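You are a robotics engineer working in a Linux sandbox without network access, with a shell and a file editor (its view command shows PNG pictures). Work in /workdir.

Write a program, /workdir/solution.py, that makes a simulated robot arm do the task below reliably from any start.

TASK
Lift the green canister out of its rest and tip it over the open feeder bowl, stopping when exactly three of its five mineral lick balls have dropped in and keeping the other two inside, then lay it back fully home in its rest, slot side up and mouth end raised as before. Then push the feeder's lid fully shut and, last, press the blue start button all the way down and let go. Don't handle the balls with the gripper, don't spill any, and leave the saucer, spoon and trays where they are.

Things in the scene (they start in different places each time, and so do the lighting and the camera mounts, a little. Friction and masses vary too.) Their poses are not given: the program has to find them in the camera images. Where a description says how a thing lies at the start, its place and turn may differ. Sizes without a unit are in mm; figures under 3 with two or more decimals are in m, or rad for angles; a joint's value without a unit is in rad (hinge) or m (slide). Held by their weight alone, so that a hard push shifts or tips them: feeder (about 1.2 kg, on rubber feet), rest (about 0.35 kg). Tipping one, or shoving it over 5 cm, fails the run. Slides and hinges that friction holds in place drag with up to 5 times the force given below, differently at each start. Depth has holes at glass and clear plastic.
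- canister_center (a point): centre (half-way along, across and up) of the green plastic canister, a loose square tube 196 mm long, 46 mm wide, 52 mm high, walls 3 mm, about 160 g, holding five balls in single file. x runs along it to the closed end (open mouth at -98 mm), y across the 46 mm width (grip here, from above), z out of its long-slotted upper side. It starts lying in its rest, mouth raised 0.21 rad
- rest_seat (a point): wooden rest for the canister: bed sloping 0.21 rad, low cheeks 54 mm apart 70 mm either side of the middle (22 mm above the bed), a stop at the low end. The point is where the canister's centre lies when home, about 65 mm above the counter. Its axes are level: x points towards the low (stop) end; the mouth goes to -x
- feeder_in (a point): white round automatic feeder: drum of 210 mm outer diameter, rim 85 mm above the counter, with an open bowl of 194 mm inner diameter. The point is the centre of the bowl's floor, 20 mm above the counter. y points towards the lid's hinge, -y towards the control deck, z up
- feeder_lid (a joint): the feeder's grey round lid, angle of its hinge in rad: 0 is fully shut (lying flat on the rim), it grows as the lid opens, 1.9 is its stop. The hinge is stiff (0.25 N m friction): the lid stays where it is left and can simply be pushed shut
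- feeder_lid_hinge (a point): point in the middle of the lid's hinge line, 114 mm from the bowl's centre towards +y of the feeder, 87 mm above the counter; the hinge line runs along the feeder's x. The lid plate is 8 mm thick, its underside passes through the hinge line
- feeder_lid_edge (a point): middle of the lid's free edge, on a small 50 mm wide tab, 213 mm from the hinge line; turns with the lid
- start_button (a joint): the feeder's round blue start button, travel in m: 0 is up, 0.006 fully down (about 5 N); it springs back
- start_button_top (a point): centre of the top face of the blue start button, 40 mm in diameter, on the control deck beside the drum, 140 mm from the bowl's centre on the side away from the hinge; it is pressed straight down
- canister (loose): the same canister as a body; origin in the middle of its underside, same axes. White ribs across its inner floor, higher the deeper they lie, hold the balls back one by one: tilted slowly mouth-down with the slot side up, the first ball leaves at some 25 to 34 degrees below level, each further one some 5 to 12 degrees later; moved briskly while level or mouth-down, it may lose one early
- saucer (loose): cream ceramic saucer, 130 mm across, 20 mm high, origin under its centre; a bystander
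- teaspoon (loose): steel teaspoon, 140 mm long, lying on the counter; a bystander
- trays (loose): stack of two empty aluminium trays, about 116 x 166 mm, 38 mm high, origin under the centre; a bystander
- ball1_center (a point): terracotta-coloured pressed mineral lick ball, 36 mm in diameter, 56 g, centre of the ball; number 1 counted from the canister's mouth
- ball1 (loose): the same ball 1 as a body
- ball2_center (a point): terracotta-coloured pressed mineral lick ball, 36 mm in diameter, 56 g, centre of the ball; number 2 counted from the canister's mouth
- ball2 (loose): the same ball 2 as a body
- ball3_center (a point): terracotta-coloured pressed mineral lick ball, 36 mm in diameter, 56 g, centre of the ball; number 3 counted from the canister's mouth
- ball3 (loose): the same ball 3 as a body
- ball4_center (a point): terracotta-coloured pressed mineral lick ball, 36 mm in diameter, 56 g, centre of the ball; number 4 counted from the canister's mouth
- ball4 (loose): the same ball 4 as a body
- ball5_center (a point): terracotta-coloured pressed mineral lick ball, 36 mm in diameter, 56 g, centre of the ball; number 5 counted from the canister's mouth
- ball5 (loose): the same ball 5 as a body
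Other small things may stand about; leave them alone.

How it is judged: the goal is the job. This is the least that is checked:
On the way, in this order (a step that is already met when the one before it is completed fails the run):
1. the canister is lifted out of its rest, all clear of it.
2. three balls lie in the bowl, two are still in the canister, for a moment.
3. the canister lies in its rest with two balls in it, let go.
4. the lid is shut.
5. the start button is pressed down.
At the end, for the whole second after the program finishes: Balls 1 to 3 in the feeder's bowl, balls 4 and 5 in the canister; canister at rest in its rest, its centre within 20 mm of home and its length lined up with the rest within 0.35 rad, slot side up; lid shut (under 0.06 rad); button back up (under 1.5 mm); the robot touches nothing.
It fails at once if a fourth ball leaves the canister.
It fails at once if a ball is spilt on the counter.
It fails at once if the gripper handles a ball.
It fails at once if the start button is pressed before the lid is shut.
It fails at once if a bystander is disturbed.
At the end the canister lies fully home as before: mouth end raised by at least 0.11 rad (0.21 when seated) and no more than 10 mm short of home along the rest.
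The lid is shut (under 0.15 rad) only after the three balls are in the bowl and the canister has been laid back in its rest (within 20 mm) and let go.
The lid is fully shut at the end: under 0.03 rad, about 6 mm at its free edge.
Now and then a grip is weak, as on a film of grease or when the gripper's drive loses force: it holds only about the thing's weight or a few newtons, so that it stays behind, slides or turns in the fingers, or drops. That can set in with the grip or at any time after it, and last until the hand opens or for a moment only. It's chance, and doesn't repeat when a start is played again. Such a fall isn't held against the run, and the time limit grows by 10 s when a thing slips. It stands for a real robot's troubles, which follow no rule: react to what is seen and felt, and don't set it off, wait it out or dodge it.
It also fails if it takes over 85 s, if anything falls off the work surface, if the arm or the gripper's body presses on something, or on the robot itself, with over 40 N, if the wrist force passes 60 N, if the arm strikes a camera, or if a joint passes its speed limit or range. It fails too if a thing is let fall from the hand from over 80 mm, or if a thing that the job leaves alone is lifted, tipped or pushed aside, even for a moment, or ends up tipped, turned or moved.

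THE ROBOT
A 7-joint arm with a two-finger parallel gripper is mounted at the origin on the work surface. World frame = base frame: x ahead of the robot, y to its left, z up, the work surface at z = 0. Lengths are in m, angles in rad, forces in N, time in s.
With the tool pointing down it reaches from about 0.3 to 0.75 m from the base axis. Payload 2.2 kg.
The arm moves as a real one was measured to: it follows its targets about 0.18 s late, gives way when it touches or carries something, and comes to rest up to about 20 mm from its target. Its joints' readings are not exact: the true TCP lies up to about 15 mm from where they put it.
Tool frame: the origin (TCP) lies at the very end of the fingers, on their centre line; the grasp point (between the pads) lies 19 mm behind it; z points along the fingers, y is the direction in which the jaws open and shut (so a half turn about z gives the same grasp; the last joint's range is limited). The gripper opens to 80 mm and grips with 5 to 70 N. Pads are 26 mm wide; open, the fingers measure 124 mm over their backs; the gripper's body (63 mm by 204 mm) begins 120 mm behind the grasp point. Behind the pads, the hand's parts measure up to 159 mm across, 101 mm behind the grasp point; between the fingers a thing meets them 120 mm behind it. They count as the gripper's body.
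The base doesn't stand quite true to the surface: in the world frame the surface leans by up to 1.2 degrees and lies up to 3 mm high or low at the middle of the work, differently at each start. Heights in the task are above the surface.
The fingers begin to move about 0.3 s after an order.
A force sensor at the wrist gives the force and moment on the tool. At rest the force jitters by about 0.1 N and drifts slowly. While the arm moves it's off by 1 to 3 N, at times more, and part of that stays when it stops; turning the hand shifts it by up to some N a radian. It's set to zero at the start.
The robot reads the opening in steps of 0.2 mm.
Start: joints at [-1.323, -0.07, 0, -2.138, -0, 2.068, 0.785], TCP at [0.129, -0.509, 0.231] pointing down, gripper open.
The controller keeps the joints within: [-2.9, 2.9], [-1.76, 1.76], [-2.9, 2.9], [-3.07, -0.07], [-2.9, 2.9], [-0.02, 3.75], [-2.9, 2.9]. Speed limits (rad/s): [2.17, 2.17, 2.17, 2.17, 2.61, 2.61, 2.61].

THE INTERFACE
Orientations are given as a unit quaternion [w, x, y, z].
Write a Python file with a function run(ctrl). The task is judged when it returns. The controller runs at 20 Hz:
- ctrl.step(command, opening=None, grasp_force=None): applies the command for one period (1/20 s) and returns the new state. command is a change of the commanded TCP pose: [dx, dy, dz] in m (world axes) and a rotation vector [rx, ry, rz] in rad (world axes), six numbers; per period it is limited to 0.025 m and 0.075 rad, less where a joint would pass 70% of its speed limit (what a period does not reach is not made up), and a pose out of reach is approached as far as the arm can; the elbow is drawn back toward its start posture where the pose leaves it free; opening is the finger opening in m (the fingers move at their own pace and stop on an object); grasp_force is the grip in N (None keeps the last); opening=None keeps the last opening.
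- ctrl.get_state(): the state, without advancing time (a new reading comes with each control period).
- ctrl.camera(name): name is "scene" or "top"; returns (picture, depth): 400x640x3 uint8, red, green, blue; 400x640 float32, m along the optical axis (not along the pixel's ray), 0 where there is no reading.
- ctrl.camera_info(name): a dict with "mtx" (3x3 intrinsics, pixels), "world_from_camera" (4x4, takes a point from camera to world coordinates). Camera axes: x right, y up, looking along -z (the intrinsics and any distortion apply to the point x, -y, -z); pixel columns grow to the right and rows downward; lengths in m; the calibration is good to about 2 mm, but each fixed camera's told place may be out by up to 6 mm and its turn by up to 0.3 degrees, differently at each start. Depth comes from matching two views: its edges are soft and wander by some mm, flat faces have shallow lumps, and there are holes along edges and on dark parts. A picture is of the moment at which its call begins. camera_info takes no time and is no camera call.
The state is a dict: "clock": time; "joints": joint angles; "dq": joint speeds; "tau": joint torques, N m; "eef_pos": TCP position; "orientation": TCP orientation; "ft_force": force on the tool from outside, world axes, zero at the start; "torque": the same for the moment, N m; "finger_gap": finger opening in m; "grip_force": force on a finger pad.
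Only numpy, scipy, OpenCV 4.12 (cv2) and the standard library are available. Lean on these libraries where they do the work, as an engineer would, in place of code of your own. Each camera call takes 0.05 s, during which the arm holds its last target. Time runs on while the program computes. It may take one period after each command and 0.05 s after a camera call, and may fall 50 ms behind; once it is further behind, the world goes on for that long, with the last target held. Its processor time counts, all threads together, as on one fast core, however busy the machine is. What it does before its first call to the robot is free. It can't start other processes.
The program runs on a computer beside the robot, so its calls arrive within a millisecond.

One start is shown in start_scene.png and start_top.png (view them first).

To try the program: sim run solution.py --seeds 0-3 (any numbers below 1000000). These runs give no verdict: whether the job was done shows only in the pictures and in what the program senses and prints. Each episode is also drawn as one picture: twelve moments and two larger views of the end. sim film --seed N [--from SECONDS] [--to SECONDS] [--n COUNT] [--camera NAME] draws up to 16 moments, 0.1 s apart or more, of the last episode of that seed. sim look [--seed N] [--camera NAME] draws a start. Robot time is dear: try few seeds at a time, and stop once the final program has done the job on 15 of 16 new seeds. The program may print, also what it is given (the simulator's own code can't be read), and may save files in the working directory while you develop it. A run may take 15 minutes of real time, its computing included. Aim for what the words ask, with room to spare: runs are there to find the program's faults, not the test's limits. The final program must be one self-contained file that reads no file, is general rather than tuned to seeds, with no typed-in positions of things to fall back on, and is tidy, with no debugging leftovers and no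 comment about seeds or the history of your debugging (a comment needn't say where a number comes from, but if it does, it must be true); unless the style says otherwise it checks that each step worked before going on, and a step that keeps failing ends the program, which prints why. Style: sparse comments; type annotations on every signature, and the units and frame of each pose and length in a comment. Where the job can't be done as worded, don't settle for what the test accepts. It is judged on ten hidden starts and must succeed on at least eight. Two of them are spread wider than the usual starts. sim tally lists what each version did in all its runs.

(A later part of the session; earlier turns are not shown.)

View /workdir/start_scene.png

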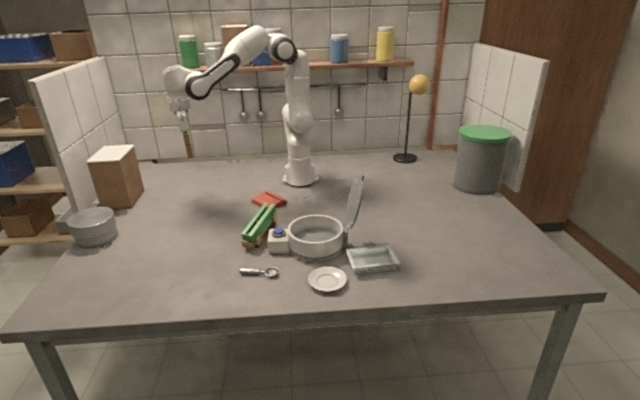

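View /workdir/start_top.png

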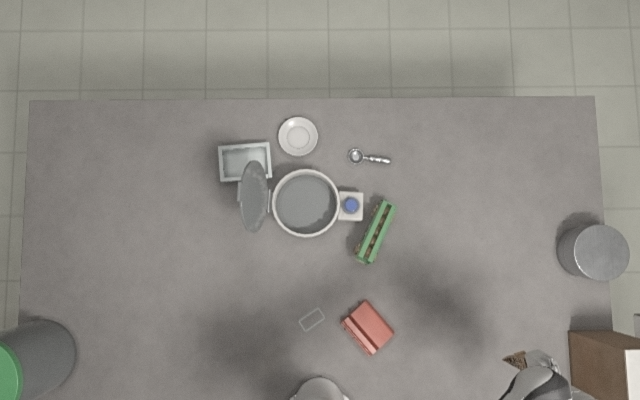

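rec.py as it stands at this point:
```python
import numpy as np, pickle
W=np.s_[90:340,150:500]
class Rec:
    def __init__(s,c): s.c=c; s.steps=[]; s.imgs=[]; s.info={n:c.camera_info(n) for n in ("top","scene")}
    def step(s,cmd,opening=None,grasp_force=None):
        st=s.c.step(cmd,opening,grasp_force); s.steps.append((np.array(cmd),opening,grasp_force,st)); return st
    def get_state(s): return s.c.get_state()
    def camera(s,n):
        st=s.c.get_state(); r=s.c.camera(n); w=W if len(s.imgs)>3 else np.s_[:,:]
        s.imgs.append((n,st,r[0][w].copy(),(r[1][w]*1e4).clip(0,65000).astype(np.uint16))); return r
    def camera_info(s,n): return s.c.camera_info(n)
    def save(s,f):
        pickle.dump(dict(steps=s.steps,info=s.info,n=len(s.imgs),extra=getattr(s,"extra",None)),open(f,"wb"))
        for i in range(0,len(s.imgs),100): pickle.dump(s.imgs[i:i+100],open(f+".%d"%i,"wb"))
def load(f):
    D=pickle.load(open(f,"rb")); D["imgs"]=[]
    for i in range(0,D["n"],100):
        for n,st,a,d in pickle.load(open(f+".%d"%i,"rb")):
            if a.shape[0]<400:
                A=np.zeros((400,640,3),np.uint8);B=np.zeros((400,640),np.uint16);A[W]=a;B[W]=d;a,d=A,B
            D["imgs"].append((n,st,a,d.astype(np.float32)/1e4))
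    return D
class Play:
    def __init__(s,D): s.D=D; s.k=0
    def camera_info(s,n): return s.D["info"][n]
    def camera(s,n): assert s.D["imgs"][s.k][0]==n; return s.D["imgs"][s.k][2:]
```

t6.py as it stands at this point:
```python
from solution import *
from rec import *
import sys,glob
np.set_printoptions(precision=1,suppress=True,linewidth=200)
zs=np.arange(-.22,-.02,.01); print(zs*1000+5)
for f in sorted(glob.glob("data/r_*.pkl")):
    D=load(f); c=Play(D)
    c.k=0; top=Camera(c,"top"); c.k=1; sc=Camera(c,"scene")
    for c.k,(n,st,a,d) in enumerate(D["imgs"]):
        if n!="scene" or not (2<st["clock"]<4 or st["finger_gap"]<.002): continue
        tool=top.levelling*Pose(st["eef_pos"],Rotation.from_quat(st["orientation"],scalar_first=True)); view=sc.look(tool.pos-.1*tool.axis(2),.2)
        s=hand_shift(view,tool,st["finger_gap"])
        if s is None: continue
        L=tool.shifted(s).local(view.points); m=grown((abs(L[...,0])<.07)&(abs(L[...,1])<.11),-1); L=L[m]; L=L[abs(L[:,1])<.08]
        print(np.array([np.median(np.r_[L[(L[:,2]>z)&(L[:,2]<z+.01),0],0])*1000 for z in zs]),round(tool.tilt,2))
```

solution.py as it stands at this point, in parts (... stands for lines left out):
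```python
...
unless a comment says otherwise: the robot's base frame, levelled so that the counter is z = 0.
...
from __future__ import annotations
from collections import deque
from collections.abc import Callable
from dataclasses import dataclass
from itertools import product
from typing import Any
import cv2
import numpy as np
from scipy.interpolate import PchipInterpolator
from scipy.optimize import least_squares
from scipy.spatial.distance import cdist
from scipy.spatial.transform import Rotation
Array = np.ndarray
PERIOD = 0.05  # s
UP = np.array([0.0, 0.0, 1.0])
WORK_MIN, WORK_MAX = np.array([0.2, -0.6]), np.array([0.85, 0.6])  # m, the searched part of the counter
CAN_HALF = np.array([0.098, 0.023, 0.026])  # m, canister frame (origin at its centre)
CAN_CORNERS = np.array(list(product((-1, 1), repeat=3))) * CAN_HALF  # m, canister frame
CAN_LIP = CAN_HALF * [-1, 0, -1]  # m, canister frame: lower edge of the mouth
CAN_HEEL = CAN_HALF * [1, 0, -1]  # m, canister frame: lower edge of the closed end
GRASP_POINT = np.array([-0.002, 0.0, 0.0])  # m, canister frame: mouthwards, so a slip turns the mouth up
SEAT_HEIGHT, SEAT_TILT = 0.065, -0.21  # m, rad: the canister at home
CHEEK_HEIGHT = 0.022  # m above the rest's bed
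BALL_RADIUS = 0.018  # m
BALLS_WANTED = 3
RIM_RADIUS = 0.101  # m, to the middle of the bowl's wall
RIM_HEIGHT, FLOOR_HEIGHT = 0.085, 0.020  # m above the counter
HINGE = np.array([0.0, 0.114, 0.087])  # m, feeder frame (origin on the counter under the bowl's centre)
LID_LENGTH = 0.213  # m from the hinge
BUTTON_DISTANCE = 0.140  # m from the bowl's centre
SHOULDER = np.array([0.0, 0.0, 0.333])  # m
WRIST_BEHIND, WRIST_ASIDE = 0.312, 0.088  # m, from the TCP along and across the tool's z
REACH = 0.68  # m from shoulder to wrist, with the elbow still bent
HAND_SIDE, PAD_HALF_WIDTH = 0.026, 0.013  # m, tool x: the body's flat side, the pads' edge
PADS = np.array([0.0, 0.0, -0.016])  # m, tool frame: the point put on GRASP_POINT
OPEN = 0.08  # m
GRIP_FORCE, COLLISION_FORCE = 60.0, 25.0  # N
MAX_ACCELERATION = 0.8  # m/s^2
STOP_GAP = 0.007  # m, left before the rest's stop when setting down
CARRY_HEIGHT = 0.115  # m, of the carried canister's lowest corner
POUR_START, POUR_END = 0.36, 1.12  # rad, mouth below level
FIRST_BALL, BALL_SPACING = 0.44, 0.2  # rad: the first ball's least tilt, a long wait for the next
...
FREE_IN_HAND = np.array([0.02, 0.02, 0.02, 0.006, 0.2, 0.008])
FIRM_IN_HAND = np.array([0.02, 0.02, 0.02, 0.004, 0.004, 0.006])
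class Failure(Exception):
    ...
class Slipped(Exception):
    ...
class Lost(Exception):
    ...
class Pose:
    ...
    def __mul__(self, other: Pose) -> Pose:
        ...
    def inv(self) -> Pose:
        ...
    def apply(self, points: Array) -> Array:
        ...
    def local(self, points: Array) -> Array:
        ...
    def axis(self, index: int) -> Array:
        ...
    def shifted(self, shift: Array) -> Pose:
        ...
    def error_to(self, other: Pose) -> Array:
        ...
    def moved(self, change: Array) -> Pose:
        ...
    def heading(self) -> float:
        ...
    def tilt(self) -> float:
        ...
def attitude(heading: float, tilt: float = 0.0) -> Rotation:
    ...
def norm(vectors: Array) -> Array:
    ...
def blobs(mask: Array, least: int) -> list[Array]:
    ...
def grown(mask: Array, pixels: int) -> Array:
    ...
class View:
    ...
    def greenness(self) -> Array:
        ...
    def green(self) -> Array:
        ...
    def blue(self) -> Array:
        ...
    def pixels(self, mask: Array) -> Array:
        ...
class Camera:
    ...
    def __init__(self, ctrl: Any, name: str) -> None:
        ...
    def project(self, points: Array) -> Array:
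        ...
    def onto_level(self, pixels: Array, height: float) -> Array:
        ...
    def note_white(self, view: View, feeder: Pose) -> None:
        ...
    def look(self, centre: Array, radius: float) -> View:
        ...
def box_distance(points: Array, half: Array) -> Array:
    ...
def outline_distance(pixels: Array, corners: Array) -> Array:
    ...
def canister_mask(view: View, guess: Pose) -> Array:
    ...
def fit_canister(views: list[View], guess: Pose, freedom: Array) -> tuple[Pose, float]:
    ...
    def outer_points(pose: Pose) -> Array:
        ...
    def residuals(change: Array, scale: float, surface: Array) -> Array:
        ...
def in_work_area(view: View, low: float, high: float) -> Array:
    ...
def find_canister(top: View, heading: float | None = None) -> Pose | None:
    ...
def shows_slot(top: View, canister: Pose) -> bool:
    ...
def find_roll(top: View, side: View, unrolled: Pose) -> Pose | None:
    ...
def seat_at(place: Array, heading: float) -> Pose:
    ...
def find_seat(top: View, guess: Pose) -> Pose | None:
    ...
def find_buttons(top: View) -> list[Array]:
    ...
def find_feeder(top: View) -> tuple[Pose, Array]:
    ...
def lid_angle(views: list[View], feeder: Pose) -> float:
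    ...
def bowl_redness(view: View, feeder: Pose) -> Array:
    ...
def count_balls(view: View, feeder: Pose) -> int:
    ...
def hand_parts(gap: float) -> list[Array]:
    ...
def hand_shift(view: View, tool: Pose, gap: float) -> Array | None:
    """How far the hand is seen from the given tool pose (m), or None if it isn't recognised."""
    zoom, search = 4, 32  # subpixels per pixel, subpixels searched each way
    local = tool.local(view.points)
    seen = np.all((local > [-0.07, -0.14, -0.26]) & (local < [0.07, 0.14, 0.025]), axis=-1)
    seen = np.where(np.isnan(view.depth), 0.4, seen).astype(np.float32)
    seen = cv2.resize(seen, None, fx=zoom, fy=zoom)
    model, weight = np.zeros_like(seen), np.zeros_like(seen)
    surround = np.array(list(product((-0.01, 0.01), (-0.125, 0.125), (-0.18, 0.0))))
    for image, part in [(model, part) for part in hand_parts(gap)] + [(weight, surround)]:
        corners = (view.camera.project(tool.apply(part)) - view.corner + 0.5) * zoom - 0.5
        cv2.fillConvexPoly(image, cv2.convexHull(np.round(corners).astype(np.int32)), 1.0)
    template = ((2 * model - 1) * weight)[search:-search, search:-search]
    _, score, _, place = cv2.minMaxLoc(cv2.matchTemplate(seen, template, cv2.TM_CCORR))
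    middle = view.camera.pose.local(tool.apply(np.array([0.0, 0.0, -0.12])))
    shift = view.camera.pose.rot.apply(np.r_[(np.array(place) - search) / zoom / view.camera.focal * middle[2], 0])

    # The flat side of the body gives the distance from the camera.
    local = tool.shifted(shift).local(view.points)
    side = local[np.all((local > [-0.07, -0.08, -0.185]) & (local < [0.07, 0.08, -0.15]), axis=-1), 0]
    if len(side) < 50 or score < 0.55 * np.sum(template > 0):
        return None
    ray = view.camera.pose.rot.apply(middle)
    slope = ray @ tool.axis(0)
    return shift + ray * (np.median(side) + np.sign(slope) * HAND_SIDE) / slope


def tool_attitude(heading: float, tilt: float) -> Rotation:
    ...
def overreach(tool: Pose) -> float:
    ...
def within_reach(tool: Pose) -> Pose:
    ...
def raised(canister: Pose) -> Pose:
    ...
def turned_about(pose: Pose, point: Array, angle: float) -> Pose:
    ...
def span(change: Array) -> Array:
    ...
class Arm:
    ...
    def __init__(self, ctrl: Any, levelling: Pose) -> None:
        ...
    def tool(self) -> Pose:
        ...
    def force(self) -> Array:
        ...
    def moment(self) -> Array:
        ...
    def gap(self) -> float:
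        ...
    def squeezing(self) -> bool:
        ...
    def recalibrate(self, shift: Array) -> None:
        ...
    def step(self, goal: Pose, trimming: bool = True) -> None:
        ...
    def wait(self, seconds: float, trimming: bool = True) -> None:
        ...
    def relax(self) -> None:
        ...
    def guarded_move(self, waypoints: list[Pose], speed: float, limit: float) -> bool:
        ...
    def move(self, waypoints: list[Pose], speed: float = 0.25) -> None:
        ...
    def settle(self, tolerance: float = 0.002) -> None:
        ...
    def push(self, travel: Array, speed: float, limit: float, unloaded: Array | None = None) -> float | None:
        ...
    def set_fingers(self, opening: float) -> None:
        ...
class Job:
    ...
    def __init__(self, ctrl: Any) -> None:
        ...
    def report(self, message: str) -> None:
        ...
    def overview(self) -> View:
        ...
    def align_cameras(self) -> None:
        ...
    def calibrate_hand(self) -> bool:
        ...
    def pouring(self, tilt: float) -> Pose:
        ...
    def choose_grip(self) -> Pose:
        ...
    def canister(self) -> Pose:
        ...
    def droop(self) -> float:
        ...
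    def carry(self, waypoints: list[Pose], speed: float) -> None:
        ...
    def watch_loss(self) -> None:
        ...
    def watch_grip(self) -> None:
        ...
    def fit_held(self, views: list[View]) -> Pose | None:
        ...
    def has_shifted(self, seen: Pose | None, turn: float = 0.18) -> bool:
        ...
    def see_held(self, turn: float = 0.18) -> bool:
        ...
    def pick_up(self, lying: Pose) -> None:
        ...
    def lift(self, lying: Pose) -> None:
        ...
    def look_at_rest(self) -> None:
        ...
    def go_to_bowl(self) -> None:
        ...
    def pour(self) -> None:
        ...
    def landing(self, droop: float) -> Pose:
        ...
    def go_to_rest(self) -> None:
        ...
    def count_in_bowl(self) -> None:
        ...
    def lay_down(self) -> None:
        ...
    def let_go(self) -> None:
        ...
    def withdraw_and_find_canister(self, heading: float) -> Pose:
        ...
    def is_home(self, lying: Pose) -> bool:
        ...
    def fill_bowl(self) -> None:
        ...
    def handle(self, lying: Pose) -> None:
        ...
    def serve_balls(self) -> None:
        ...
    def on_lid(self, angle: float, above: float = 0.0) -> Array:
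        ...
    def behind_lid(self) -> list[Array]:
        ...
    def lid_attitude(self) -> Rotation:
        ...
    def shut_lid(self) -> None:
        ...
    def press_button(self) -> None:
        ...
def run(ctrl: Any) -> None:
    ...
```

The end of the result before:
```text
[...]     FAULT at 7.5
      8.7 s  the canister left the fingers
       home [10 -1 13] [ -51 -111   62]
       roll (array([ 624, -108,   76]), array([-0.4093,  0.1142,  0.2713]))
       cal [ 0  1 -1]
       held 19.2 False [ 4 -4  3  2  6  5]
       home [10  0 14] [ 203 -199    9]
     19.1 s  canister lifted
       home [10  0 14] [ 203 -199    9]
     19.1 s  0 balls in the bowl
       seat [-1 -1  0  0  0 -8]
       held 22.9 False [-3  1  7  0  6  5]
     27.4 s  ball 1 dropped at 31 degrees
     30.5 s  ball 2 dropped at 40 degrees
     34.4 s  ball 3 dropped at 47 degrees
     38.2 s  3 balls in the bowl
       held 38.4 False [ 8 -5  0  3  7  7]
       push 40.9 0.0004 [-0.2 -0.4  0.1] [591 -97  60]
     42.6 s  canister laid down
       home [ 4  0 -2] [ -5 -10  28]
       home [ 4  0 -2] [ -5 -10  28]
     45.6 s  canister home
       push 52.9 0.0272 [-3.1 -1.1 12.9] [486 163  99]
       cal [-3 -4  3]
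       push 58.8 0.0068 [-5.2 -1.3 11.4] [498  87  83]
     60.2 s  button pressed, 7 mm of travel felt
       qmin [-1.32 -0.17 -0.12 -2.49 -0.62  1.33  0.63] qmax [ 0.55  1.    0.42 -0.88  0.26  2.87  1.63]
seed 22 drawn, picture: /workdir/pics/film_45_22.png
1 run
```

```bash
cd /workdir; cat > t10.py <<'E'
import solution as S
from solution import *
from rec import *
import glob,os
src=open("solution.py").read().replace("    if len(side) < 50","    H.append(round(score/np.sum(template>0),2))\n    if len(side) < 50")+"\nH=[]"
open("p1d.py","w").write(src); import p1d
class P(Play):
    def get_state(s): return s.D["imgs"][s.k][1]
    def camera(s,n):
        if s.seq: s.k=s.seq.pop(0)
        return Play.camera(s,n)
for f in sorted(glob.glob("data/r_*.pkl"),key=os.path.getmtime):
    D=load(f); c=P(D); c.seq=[0,1,2,3,3,4,5]; j=Job(c); c.seq=[]; prev=np.nan; d=[]; p1d.H.clear(); tp=0
    for c.k,(n,st,a,_) in enumerate(D["imgs"]):
        j.arm.state=st; t=j.arm.tool
        if n!="scene": continue
        if (2<st["clock"]<4 or st["finger_gap"]<.002 and norm(t.pos-j.button)<.085 and t.pos[2]>.135): p1d.hand_shift(j.scene.look(t.pos-.1*t.axis(2),.2),t,st["finger_gap"])
        if st["grip_force"]>1 and st["finger_gap"]>.04 and j.canister.tilt>.2 and norm(j.canister.pos-j.feeder.pos)<.3:
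            r=bowl_redness(j.scene.look(j.feeder.pos+.12*UP,.2),j.feeder); d.append(int((abs(r-prev)>.025).sum()) if st["clock"]-tp<.25 else 0); prev=r; tp=st["clock"]
    ev=[];cur=[];q=0
    for x in d+[0]*3:
        if x>=10: cur.append(x)
        else:
            if not cur and not (ev and z<4): q=max(q,x)
            if cur: ev.append(cur);cur=[];z=0
            elif ev: z+=1
    S_=[s[3] for s in D["steps"] if s[3]["finger_gap"]<.002 and s[3]["eef_pos"][2]>.2 and s[3]["eef_pos"][1]>j.feeder.pos[1]]
    F=np.array([s["ft_force"] for s in S_]) if S_ else np.zeros((1,3))
    print(f[7:13],"hand",*p1d.H[:4],"lidF",np.percentile(norm(F-F[0]),95).round(1),"quiet",q,[e[:4] for e in ev])
E
OMP_NUM_THREADS=1 python3 t10.py; sed -n '/^class Job/,$p' solution.py
```

```text
489735 hand 0.79 0.76 0.81 0.81 lidF 4.5 quiet 7 [[58], [18], [50, 36, 10], [88]]
468949 hand 0.77 0.77 0.79 0.78 lidF 3.7 quiet 3 [[23, 25, 74, 84], [21], [109, 20], [120]]
494475 hand 0.78 0.8 0.81 0.79 lidF 5.9 quiet 2 [[75, 58, 113, 92], [25, 48, 92, 117], [58]]
478354 hand 0.8 0.8 0.78 0.75 lidF 2.6 quiet 9 [[80, 53, 71, 33], [37, 44, 129, 124], [110]]
527356 hand 0.77 0.77 0.83 0.83 lidF 5.2 quiet 0 [[52, 44, 74, 52], [103, 79, 72], [98]]
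468011 hand 0.76 0.77 0.78 0.77 lidF 7.6 quiet 3 [[118, 97, 54, 17], [56, 61, 28, 17], [76]]
500619 hand 0.81 0.8 0.78 0.77 lidF 2.5 quiet 1 [[51, 59, 42, 56], [56, 17, 85, 48], [12]]
513223 hand 0.78 0.78 0.8 0.8 lidF 6.8 quiet 0 [[96, 57, 63, 24], [50, 140, 142, 113], [99]]
473439 hand 0.8 0.79 0.78 0.78 lidF 7.6 quiet 1 [[127, 115, 59, 56], [102, 139, 181, 152], [130]]
522060 hand 0.76 0.75 0.78 0.79 lidF 5.9 quiet 3 [[79, 46, 59, 21], [88, 150, 49], [25]]
490300 hand 0.78 0.77 0.78 0.77 lidF 5.6 quiet 0 [[88, 77, 77, 74], [16, 21, 97], [31]]
474265 hand 0.82 0.8 0.8 0.81 lidF 3.3 quiet 1 [[116, 108, 74, 33], [38, 88, 72, 69], [18]]
503750 hand 0.78 0.78 lidF 0.0 quiet 1 [[64, 38, 36], [66, 61, 55, 86], [73]]
528343 hand 0.78 0.79 lidF 0.0 quiet 0 [[92, 64, 20], [64, 55, 45, 52]]
486876 hand 0.8 0.8 0.78 0.77 lidF 3.4 quiet 6 [[88, 29, 27], [81, 36, 37, 11], [83]]
469573 hand 0.78 0.79 0.78 0.79 lidF 2.7 quiet 0 [[14, 60], [11], [37, 49, 52, 18], [46]]
489803 hand 0.8 0.81 lidF 0.0 quiet 7 [[111, 50]]
487788 hand 0.78 0.78 0.79 0.81 lidF 4.4 quiet 5 [[102, 94], [12], [47, 43, 61], [31]]
527846 hand 0.78 0.8 lidF 6.4 quiet 5 [[97, 79, 30, 43], [43], [32, 36, 11, 47], [85]]
487184 hand 0.76 0.76 0.78 0.78 lidF 4.1 quiet 2 [[67, 20], [14, 13, 29], [12]]
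class Job:
    """The steps of the task and what is known about the scene."""

    def __init__(self, ctrl: Any) -> None:
        self.top, self.scene = Camera(ctrl, "top"), Camera(ctrl, "scene")
        self.arm = Arm(ctrl, self.top.levelling)
        self.parked = self.arm.tool
        view = self.overview()
        self.feeder, self.button = find_feeder(view)
        side_view = self.scene.look(self.feeder.pos + 0.15 * UP, 0.3)
        self.top.note_white(view, self.feeder)
        self.scene.note_white(side_view, self.feeder)
        canister = find_canister(view)
        if canister is None:
            raise Failure("the canister is not to be seen")
        self.seat = seat_at(canister.pos, canister.heading)
        self.align_cameras()
        self.lid = lid_angle([view, self.scene.look(self.feeder.pos + 0.15 * UP, 0.3)], self.feeder)  # rad
        self.grip = self.choose_grip()  # the tool in the canister's frame, as planned
        self.held = self.grip  # the same, as last seen
        self.sight_error = 0.0  # m, how much too far along its x the held canister is seen over the rest
        self.poured = 0
        self.steepest = 0.0  # rad, the greatest tilt so far

    def report(self, message: str) -> None:
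        print(f"{self.arm.state['clock']:5.1f} s  {message}")

    def overview(self) -> View:
        return self.top.look(np.r_[(WORK_MIN + WORK_MAX) / 2, 0.0], 0.6)

    def align_cameras(self) -> None:
        """Shift the scene camera so that it sees the canister where the top camera does."""
        views = [self.scene.look(self.seat.pos, 0.16) for _ in range(2)]
        seen, share = fit_canister(views, self.seat, np.array([0.02, 0.02, 0.001, 0.004, 0.004, 0.004]))
        if share < 0.4:
            raise Failure("the two cameras disagree about the canister")
        self.scene.pose = self.scene.pose.shifted((self.seat.pos - seen.pos) * [1, 1, 0])

    def calibrate_hand(self) -> bool:
        """Correct the joints' idea of the tool's position by the scene camera."""
        tool = self.arm.tool
        shifts = [hand_shift(self.scene.look(tool.pos - 0.1 * tool.axis(2), 0.2), tool, self.arm.gap) for _ in range(2)]
        shifts = [shift for shift in shifts if shift is not None]
        if shifts:
            self.arm.recalibrate(np.mean(shifts, axis=0))
        return bool(shifts)

    def pouring(self, tilt: float) -> Pose:
        """The canister's pose with its lip over the bowl, lying along the hinge and clear of the lid."""
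        aside = 0.022 + np.clip(LID_LENGTH * np.cos(self.lid), 0.0, 0.03)
        # The faster, later balls start further back, to land on the floor and not rebound off an earlier ball.
        # The lip rises by as much as keeps the floor in the scene camera's view.
        steep = np.interp(tilt, [POUR_START, 0.65], [0.0, 1.0])
        place = np.array([0.01 + 0.03 * steep, -aside, RIM_HEIGHT + 0.018 + 0.012 * steep])  # m, feeder frame
        lip = self.feeder * Pose(place, attitude(0.0, tilt))
        return lip * Pose(-CAN_LIP, Rotation.identity())

    def choose_grip(self) -> Pose:
        """Lean the hand to the closed end as far as reach allows: that spares the wrist in a steep pour."""
        for lean in np.linspace(0.3, 0.0, 7):
            turn = tool_attitude(0.0, -lean)
            grip = Pose(GRASP_POINT - turn.apply(PADS), turn)
            if all(overreach(pose * grip) < 0 for pose in (raised(self.seat), self.pouring(POUR_START))):
                break
        return grip

    @property
    def canister(self) -> Pose:
        """Where the held canister is taken to be."""
        return self.arm.tool * self.held.inv()

    @property
    def droop(self) -> float:
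        """How far (rad) the mouth is left to stand up after turning in the fingers."""
        return float(np.clip((self.held * self.grip.inv()).tilt, 0.0, 1.1))

    def carry(self, waypoints: list[Pose], speed: float) -> None:
        """Take the canister through the poses; those on the way may be drawn into reach."""
        tools = [pose * self.held for pose in waypoints]
        if overreach(tools[-1]) > 0.03 or -tools[-1].axis(2)[2] < np.cos(1.15):
            raise Failure("the arm cannot bring the canister there with this grip")
        self.arm.move([*map(within_reach, tools[:-1]), tools[-1]], speed)

    def watch_loss(self) -> None:
        if self.arm.gap < 0.034:
            raise Lost("the canister left the fingers")

    def watch_grip(self) -> None:
        self.watch_loss()
        if not self.arm.squeezing:
            raise Slipped("the grip lost its force")

    def fit_held(self, views: list[View]) -> Pose | None:
        """The held canister's pose, allowing for a slide or turn between the pads; None if it is unclear."""
        expected = self.canister
        fits = [fit_canister(views, expected, FREE_IN_HAND)]
        if 0 < fits[0][1] < 0.8:
            pivot = self.held.apply(PADS)
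            for angle in (-1.8, -1.35, -0.9, -0.45, 0.4):
                pose, share = fit_canister(views, turned_about(expected, pivot, angle), FREE_IN_HAND)
                fits.append((pose, share - 0.1))
        for pose, share in sorted(fits, key=lambda fit: -fit[1]):
            fingers = pose.local(self.arm.tool.apply(PADS))
            between_pads = box_distance(fingers, CAN_HALF) < 0.015 and pose.axis(1) @ expected.axis(1) > 0.995
            # The box fits as well end for end, which shows as a steep turn mouth down.
            if share > 0.5 and between_pads and pose.tilt < expected.tilt + 0.8:
                return pose
        return None

    def has_shifted(self, seen: Pose | None, turn: float = 0.18) -> bool:
        """Whether the canister is seen to have slid in the fingers, or turned by more than turn (rad)."""
        change = np.zeros(6) if seen is None else self.canister.error_to(seen)
        return bool(norm(change[:3]) > 0.022 or norm(change[3:]) > turn)

    def see_held(self, turn: float = 0.18) -> bool:
        """Measure the canister's place in the hand; True if it has shifted there (turn in rad)."""
        views = [camera.look(self.canister.pos, 0.2) for camera in (self.scene, self.top)]
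        seen = self.fit_held(views)
        if seen is None:
            return False
        shifted = self.has_shifted(seen, turn)
        if not shifted:
            seen, _ = fit_canister(views, self.canister, FIRM_IN_HAND)
        self.held = seen.inv() * self.arm.tool
        return shifted

    def pick_up(self, lying: Pose) -> None:
        arm = self.arm
        # A canister that stands mouth up after a fall is gripped with the hand as upright as need be.
        grasps = [turned_about(lying, GRASP_POINT, angle) * self.grip for angle in np.arange(0.0, 1.15, 0.05)]
        grasp = next((pose for pose in grasps if pose.axis(0)[2] > -0.55 and overreach(pose) < 0.015), None)
        if grasp is None:
            raise Failure("the canister is out of reach")
        self.held = lying.inv() * grasp
        arm.opening = OPEN
        hover = within_reach(Pose(grasp.pos + 0.11 * UP, tool_attitude(lying.heading, -0.05)))
        arm.move([Pose(arm.goal.pos * 0.3 + hover.pos * 0.7 + 0.03 * UP, hover.rot), hover], 0.3)
        arm.settle(0.006)
        if not self.calibrate_hand():
            raise Lost("the hand is not to be seen")
        if not arm.guarded_move([grasp.shifted(-0.06 * grasp.axis(2)), grasp], 0.15, 10.0):
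            raise Lost("the fingers met something on the way down")
        arm.settle()
        arm.set_fingers(0.0)
        if not 0.04 < arm.gap < 0.05:
            raise Lost("the fingers did not close on the canister")
        self.lift(lying)

    def lift(self, lying: Pose) -> None:
        arm, held, normal = self.arm, self.held, lying.axis(2)
        arm.watch = self.watch_grip
        try:
            arm.move([(lying * held).shifted(0.04 * normal)], 0.08)
            arm.settle(0.004)
            shifted = self.see_held(0.13)
            self.sight_error, aside, rise = (arm.tool * held.inv()).local(self.canister.pos)
            if shifted or rise < -0.008:
                raise Slipped("the canister did not rise with the hand")
        except Slipped as trouble:
            arm.watch = self.watch_loss
            arm.push((lying * held).pos - arm.goal.pos - 0.001 * normal, 0.04, 7.0)
            raise Lost(str(trouble)) from trouble
        if self.is_home(lying):
            # Fingers that closed off centre have taken the rest along, less the play between its cheeks.
            self.seat = self.seat.shifted((aside - np.clip(aside, -0.004, 0.004)) * self.seat.axis(1))
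        self.report("canister lifted")

    def look_at_rest(self) -> None:
        """Follow the rest if it has clearly moved."""
        seen = find_seat(self.top.look(self.seat.pos, 0.2), self.seat)
        if seen is not None:
            change = self.seat.error_to(seen)
            if norm(change[:3]) > 0.007 or norm(change[3:]) > 0.06:
                self.seat = seen

    def go_to_bowl(self) -> None:
        here = self.canister
        self.carry([raised(Pose(here.pos, attitude(here.heading, -0.12))), raised(self.pouring(0.05)),
                    self.pouring(POUR_START)], 0.18)
        self.arm.settle(0.005)
        self.look_at_rest()
        if self.see_held():
            raise Slipped("the canister shifted on the way to the bowl")

    def pour(self) -> None:
        """Tilt slowly until the last ball wanted has dropped, or a ball is overdue and may have been missed.

        A ball can bounce behind the near wall at once, so every stir in a quiet bowl counts as a ball.
        """
        tilt = last_drop = max(POUR_START, self.steepest - 0.06)
        overdue = max(self.steepest, FIRST_BALL) + BALL_SPACING
        self.carry([self.pouring(tilt)], 0.06)
        self.arm.settle(0.004)
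        counts, stirs, shifts = deque([0] * 3, maxlen=3), deque([False] * 3, maxlen=3), deque([False] * 3, maxlen=3)
        redness = np.nan
        while tilt < overdue:
            view = self.scene.look(self.feeder.pos + 0.12 * UP, 0.2)
            before, redness = redness, bowl_redness(view, self.feeder)
            stirs.append(np.sum(np.abs(redness - before) > 0.025) >= 10)
            counts.append(count_balls(view, self.feeder))
            total = max(self.poured + int(stirs[-1] and tilt > last_drop + 0.035), min(counts))
            if total > self.poured:
                self.poured, last_drop, overdue = total, tilt, tilt + BALL_SPACING
                self.report(f"ball {total} dropped at {np.degrees(tilt):.0f} degrees")
            if self.poured >= BALLS_WANTED:
                return

            shifts.append(self.has_shifted(self.fit_held([view])))
            if all(shifts):
                if self.see_held():
                    raise Slipped("the canister shifted while pouring")
                shifts.append(False)
            if not any(stirs):
                rate = 0.04 if self.poured == BALLS_WANTED - 1 else 0.055  # rad/s
                tilt += rate * 2 * PERIOD  # a picture and a step take a period each
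            if tilt > POUR_END:
                raise Failure("too few balls came out at the steepest tilt")
            self.steepest = max(self.steepest, tilt)
            self.arm.step(self.pouring(tilt) * self.held)

    def landing(self, droop: float) -> Pose:
        """The canister with its heel on the bed, a little short of the stop, and its mouth up by droop (rad)."""
        short = STOP_GAP + CHEEK_HEIGHT * np.tan(droop) - self.sight_error
        return turned_about(self.seat.shifted(-short * self.seat.axis(0)), CAN_HEEL, -droop)

    def go_to_rest(self) -> None:
        self.arm.watch = self.watch_loss
        here = self.arm.goal * self.held.inv()
        hover = self.landing(self.droop).shifted(0.035 * self.seat.axis(2))
        waypoints = [hover]
        if norm((hover.pos - here.pos)[:2]) > 0.06:
            level = Pose(here.pos, attitude(here.heading, min(here.tilt, 0.05 - self.droop)))
            waypoints = [raised(level), raised(hover), hover]
        self.carry(waypoints, 0.2)
        self.arm.settle(0.004)

    def count_in_bowl(self) -> None:
        """Recount from above, which shows the whole bowl once the arm is over the rest."""
        views = [self.top.look(self.feeder.pos + 0.06 * UP, 0.13) for _ in range(3)]
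        count = sorted(count_balls(view, self.feeder) for view in views)[1]
        pixel = self.top.pose.local(self.feeder.pos + RIM_HEIGHT * UP)[2] / self.top.focal[0]  # m
        in_view = np.isfinite(bowl_redness(views[0], self.feeder)).sum() * pixel ** 2 / (np.pi * RIM_RADIUS ** 2)
        self.poured = count if in_view > 0.88 else max(count, self.poured)
        self.report(f"{self.poured} balls in the bowl")
        if self.poured > BALLS_WANTED:
            raise Failure("too many balls dropped")

    def lay_down(self) -> None:
        arm, (along, left, normal) = self.arm, self.seat.rot.as_matrix().T
        offset = np.zeros(3)  # m
        for attempt in range(4):
            if attempt != 1:
                self.see_held(0.07)
            droop = self.droop
            self.carry([self.landing(droop).shifted(offset + 0.028 * normal)], 0.1)
            arm.settle()
            unloaded = arm.moment
            arm.push(-0.045 * normal, 0.022, 2.5)
            roll = (arm.moment - unloaded) @ along
            arm.relax()
            height = (self.canister.pos - self.landing(droop).pos) @ normal  # m
            if height < 0.011:
                break
            # It stands on a cheek, the roll moment telling which, or on the stop.
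            offset = offset - 0.004 * np.sign(roll) * left - 0.002 * along
        else:
            raise Lost("the canister does not go into its rest")

        # Lower the mouth if it stands high, then slide down the bed to a little beyond the stop.
        offset = offset + (height + 0.0015) * normal
        poses = [self.landing(angle).shifted(offset) for angle in np.linspace(droop, 0.0, int(droop / 0.1) + 1)]
        poses.append(self.landing(0.0).shifted(offset + (STOP_GAP + 0.005 - offset @ along) * along))
        tools = [pose * self.held for pose in poses]
        tools = tools[:1] + [tool for tool in tools[1:] if tool.axis(0)[2] < np.sin(0.65)]  # the wrist's range
        if arm.guarded_move(tools, 0.1, 12.0):
            arm.settle()
        arm.relax()
        self.report("canister laid down")

    def let_go(self) -> None:
        self.arm.watch = None
        self.arm.set_fingers(OPEN)

    def withdraw_and_find_canister(self, heading: float) -> Pose:
        """Clear the top camera's view; heading (rad) is the canister's when last known."""
        arm = self.arm
        over_feeder = Pose(self.feeder.apply(np.array([0.0, 0.03, 0.35])), self.lid_attitude())
        for lookout in (within_reach(over_feeder), self.parked):
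            arm.move([within_reach(Pose(arm.goal.pos + 0.08 * UP, arm.goal.rot)), lookout], 0.3)
            arm.wait(0.1)
            view = self.overview()
            lying = find_canister(view, heading)
            if lying is None:
                continue
            if not (self.is_home(lying) and shows_slot(view, lying)):
                lying = find_roll(view, self.scene.look(lying.pos, 0.2), lying)
            if lying is None:
                raise Failure("the canister has fallen on its side or its back")
            return lying
        raise Failure("the canister is not to be seen")

    def is_home(self, lying: Pose) -> bool:
        along, aside, height = self.seat.local(lying.pos)
        return bool(-0.006 < along < 0.015 and abs(aside) < 0.012 and abs(height) < 0.007
                    and norm(self.seat.error_to(lying)[3:]) < 0.08)

    def fill_bowl(self) -> None:
        """With the canister in hand: pour what is missing and bring it back over the rest."""
        for _ in range(3):
            self.arm.watch = self.watch_grip
            self.go_to_bowl()
            self.pour()
            self.go_to_rest()
            self.count_in_bowl()
            if self.poured == BALLS_WANTED:
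                return
        raise Failure("the balls could not be counted")

    def handle(self, lying: Pose) -> None:
        """With one grip: pick the canister up, pour if that is still to do, and lay it in its rest."""
        self.pick_up(lying)
        if not self.is_home(lying):
            self.count_in_bowl()
        try:
            if self.poured < BALLS_WANTED and self.droop < 0.15:
                self.fill_bowl()
            else:
                self.arm.watch = self.watch_loss
                aside = Pose(self.feeder.pos + 0.03 * self.feeder.axis(0) - 0.07 * self.feeder.axis(1),
                             attitude(self.feeder.heading, -0.1 - self.droop))
                self.arm.move([within_reach(raised(pose) * self.held) for pose in (self.canister, aside)], 0.2)
                self.look_at_rest()
                self.go_to_rest()
        except Slipped as trouble:
            self.report(str(trouble))
            self.go_to_rest()
            self.count_in_bowl()
        self.lay_down()

    def serve_balls(self) -> None:
        """Pour and put the canister home, taking a fresh grip whenever one gives way."""
        lying = self.seat
        for _ in range(4):
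            try:
                self.handle(lying)
            except Lost as trouble:
                self.report(str(trouble))
                self.arm.watch = None
                self.arm.relax()
            heading = self.canister.heading
            self.let_go()
            lying = self.withdraw_and_find_canister(heading)
            if self.poured == BALLS_WANTED and self.is_home(lying):
                self.report("canister home")
                return
        raise Failure("four grips did not get the balls poured and the canister home")

    def on_lid(self, angle: float, above: float = 0.0) -> Array:
        """The point (m) where the fingertips push the lid at that angle (rad), lifted off it by above (m)."""
        along, normal = np.array([0, -np.cos(angle), np.sin(angle)]), np.array([0, np.sin(angle), np.cos(angle)])
        return self.feeder.apply(HINGE + 0.175 * along + above * normal)

    def behind_lid(self) -> list[Array]:
        """Two points (m): above the lid's edge on its far side, and from there down to its back."""
        behind = self.on_lid(self.lid, 0.075)
        edge_height = HINGE[2] + LID_LENGTH * np.sin(self.lid)
        return [np.r_[behind[:2], max(edge_height + 0.04, behind[2])], behind]

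    def lid_attitude(self) -> Rotation:
        """The most upright hand that reaches over the lid."""
        turns = [tool_attitude(self.feeder.heading, tilt) for tilt in np.linspace(0.15, 0.7, 12)]
        return next((turn for turn in turns if overreach(Pose(self.behind_lid()[0], turn)) < 0), turns[-1])

    def shut_lid(self) -> None:
        arm = self.arm
        arm.opening = 0.0
        for _ in range(3):
            turn, points = self.lid_attitude(), self.behind_lid()
            over = np.r_[arm.goal.pos[:2], max(arm.goal.pos[2], points[0][2])]
            arm.move([Pose(point, turn) for point in (over, *points)], 0.25)
            arm.settle(0.008)
            unloaded = arm.force
            angles = np.linspace(max(self.lid - 0.05, 0.21), 0.2, 12)
            arm.guarded_move([Pose(self.on_lid(angle), turn) for angle in angles], 0.09, 18.0)
            pressed = arm.push(-0.065 * UP, 0.02, 13.0, unloaded) is not None
            arm.wait(0.2, trimming=False)
            arm.move([arm.tool.shifted(0.045 * UP)], 0.15)
            self.lid = lid_angle([self.scene.look(self.feeder.pos + 0.15 * UP, 0.3)], self.feeder)
            if pressed and self.lid < 0.1:
                self.report("lid shut")
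                return
        raise Failure("the lid does not shut")

    def press_button(self) -> None:
        arm, turn = self.arm, tool_attitude(self.feeder.heading, 0.15)
        # The tilted fingertips touch with their near corner first.
        aim = 0.5 * PAD_HALF_WIDTH * self.feeder.axis(0)
        for _ in range(3):
            hover = Pose(self.button + aim + 0.065 * UP, turn)
            arm.move([hover])
            arm.settle(0.006)
            self.calibrate_hand()
            arm.move([hover.shifted(-0.048 * UP)], 0.1)
            arm.settle()
            give = arm.push(-0.05 * UP, 0.015, 11.0)
            arm.wait(0.3, trimming=False)
            arm.move([hover], 0.15)
            if give is not None and give > 0.003:
                arm.wait(0.3)
                self.report(f"button pressed, {1000 * give:.0f} mm of travel felt")
                return
            arm.move([hover.shifted(0.1 * UP), self.parked], 0.35)
            buttons = [button for button in find_buttons(self.overview()) if norm(button - self.button) < 0.06]
            self.button = buttons[0] if buttons else self.button
            arm.move([hover.shifted(0.1 * UP)], 0.35)
        raise Failure("the button does not go down")


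def run(ctrl: Any) -> None:
    try:
        job = Job(ctrl)
        job.serve_balls()
        job.shut_lid()
        job.press_button()
    except Failure as reason:
        print(f"Stopped: {reason}.")
```

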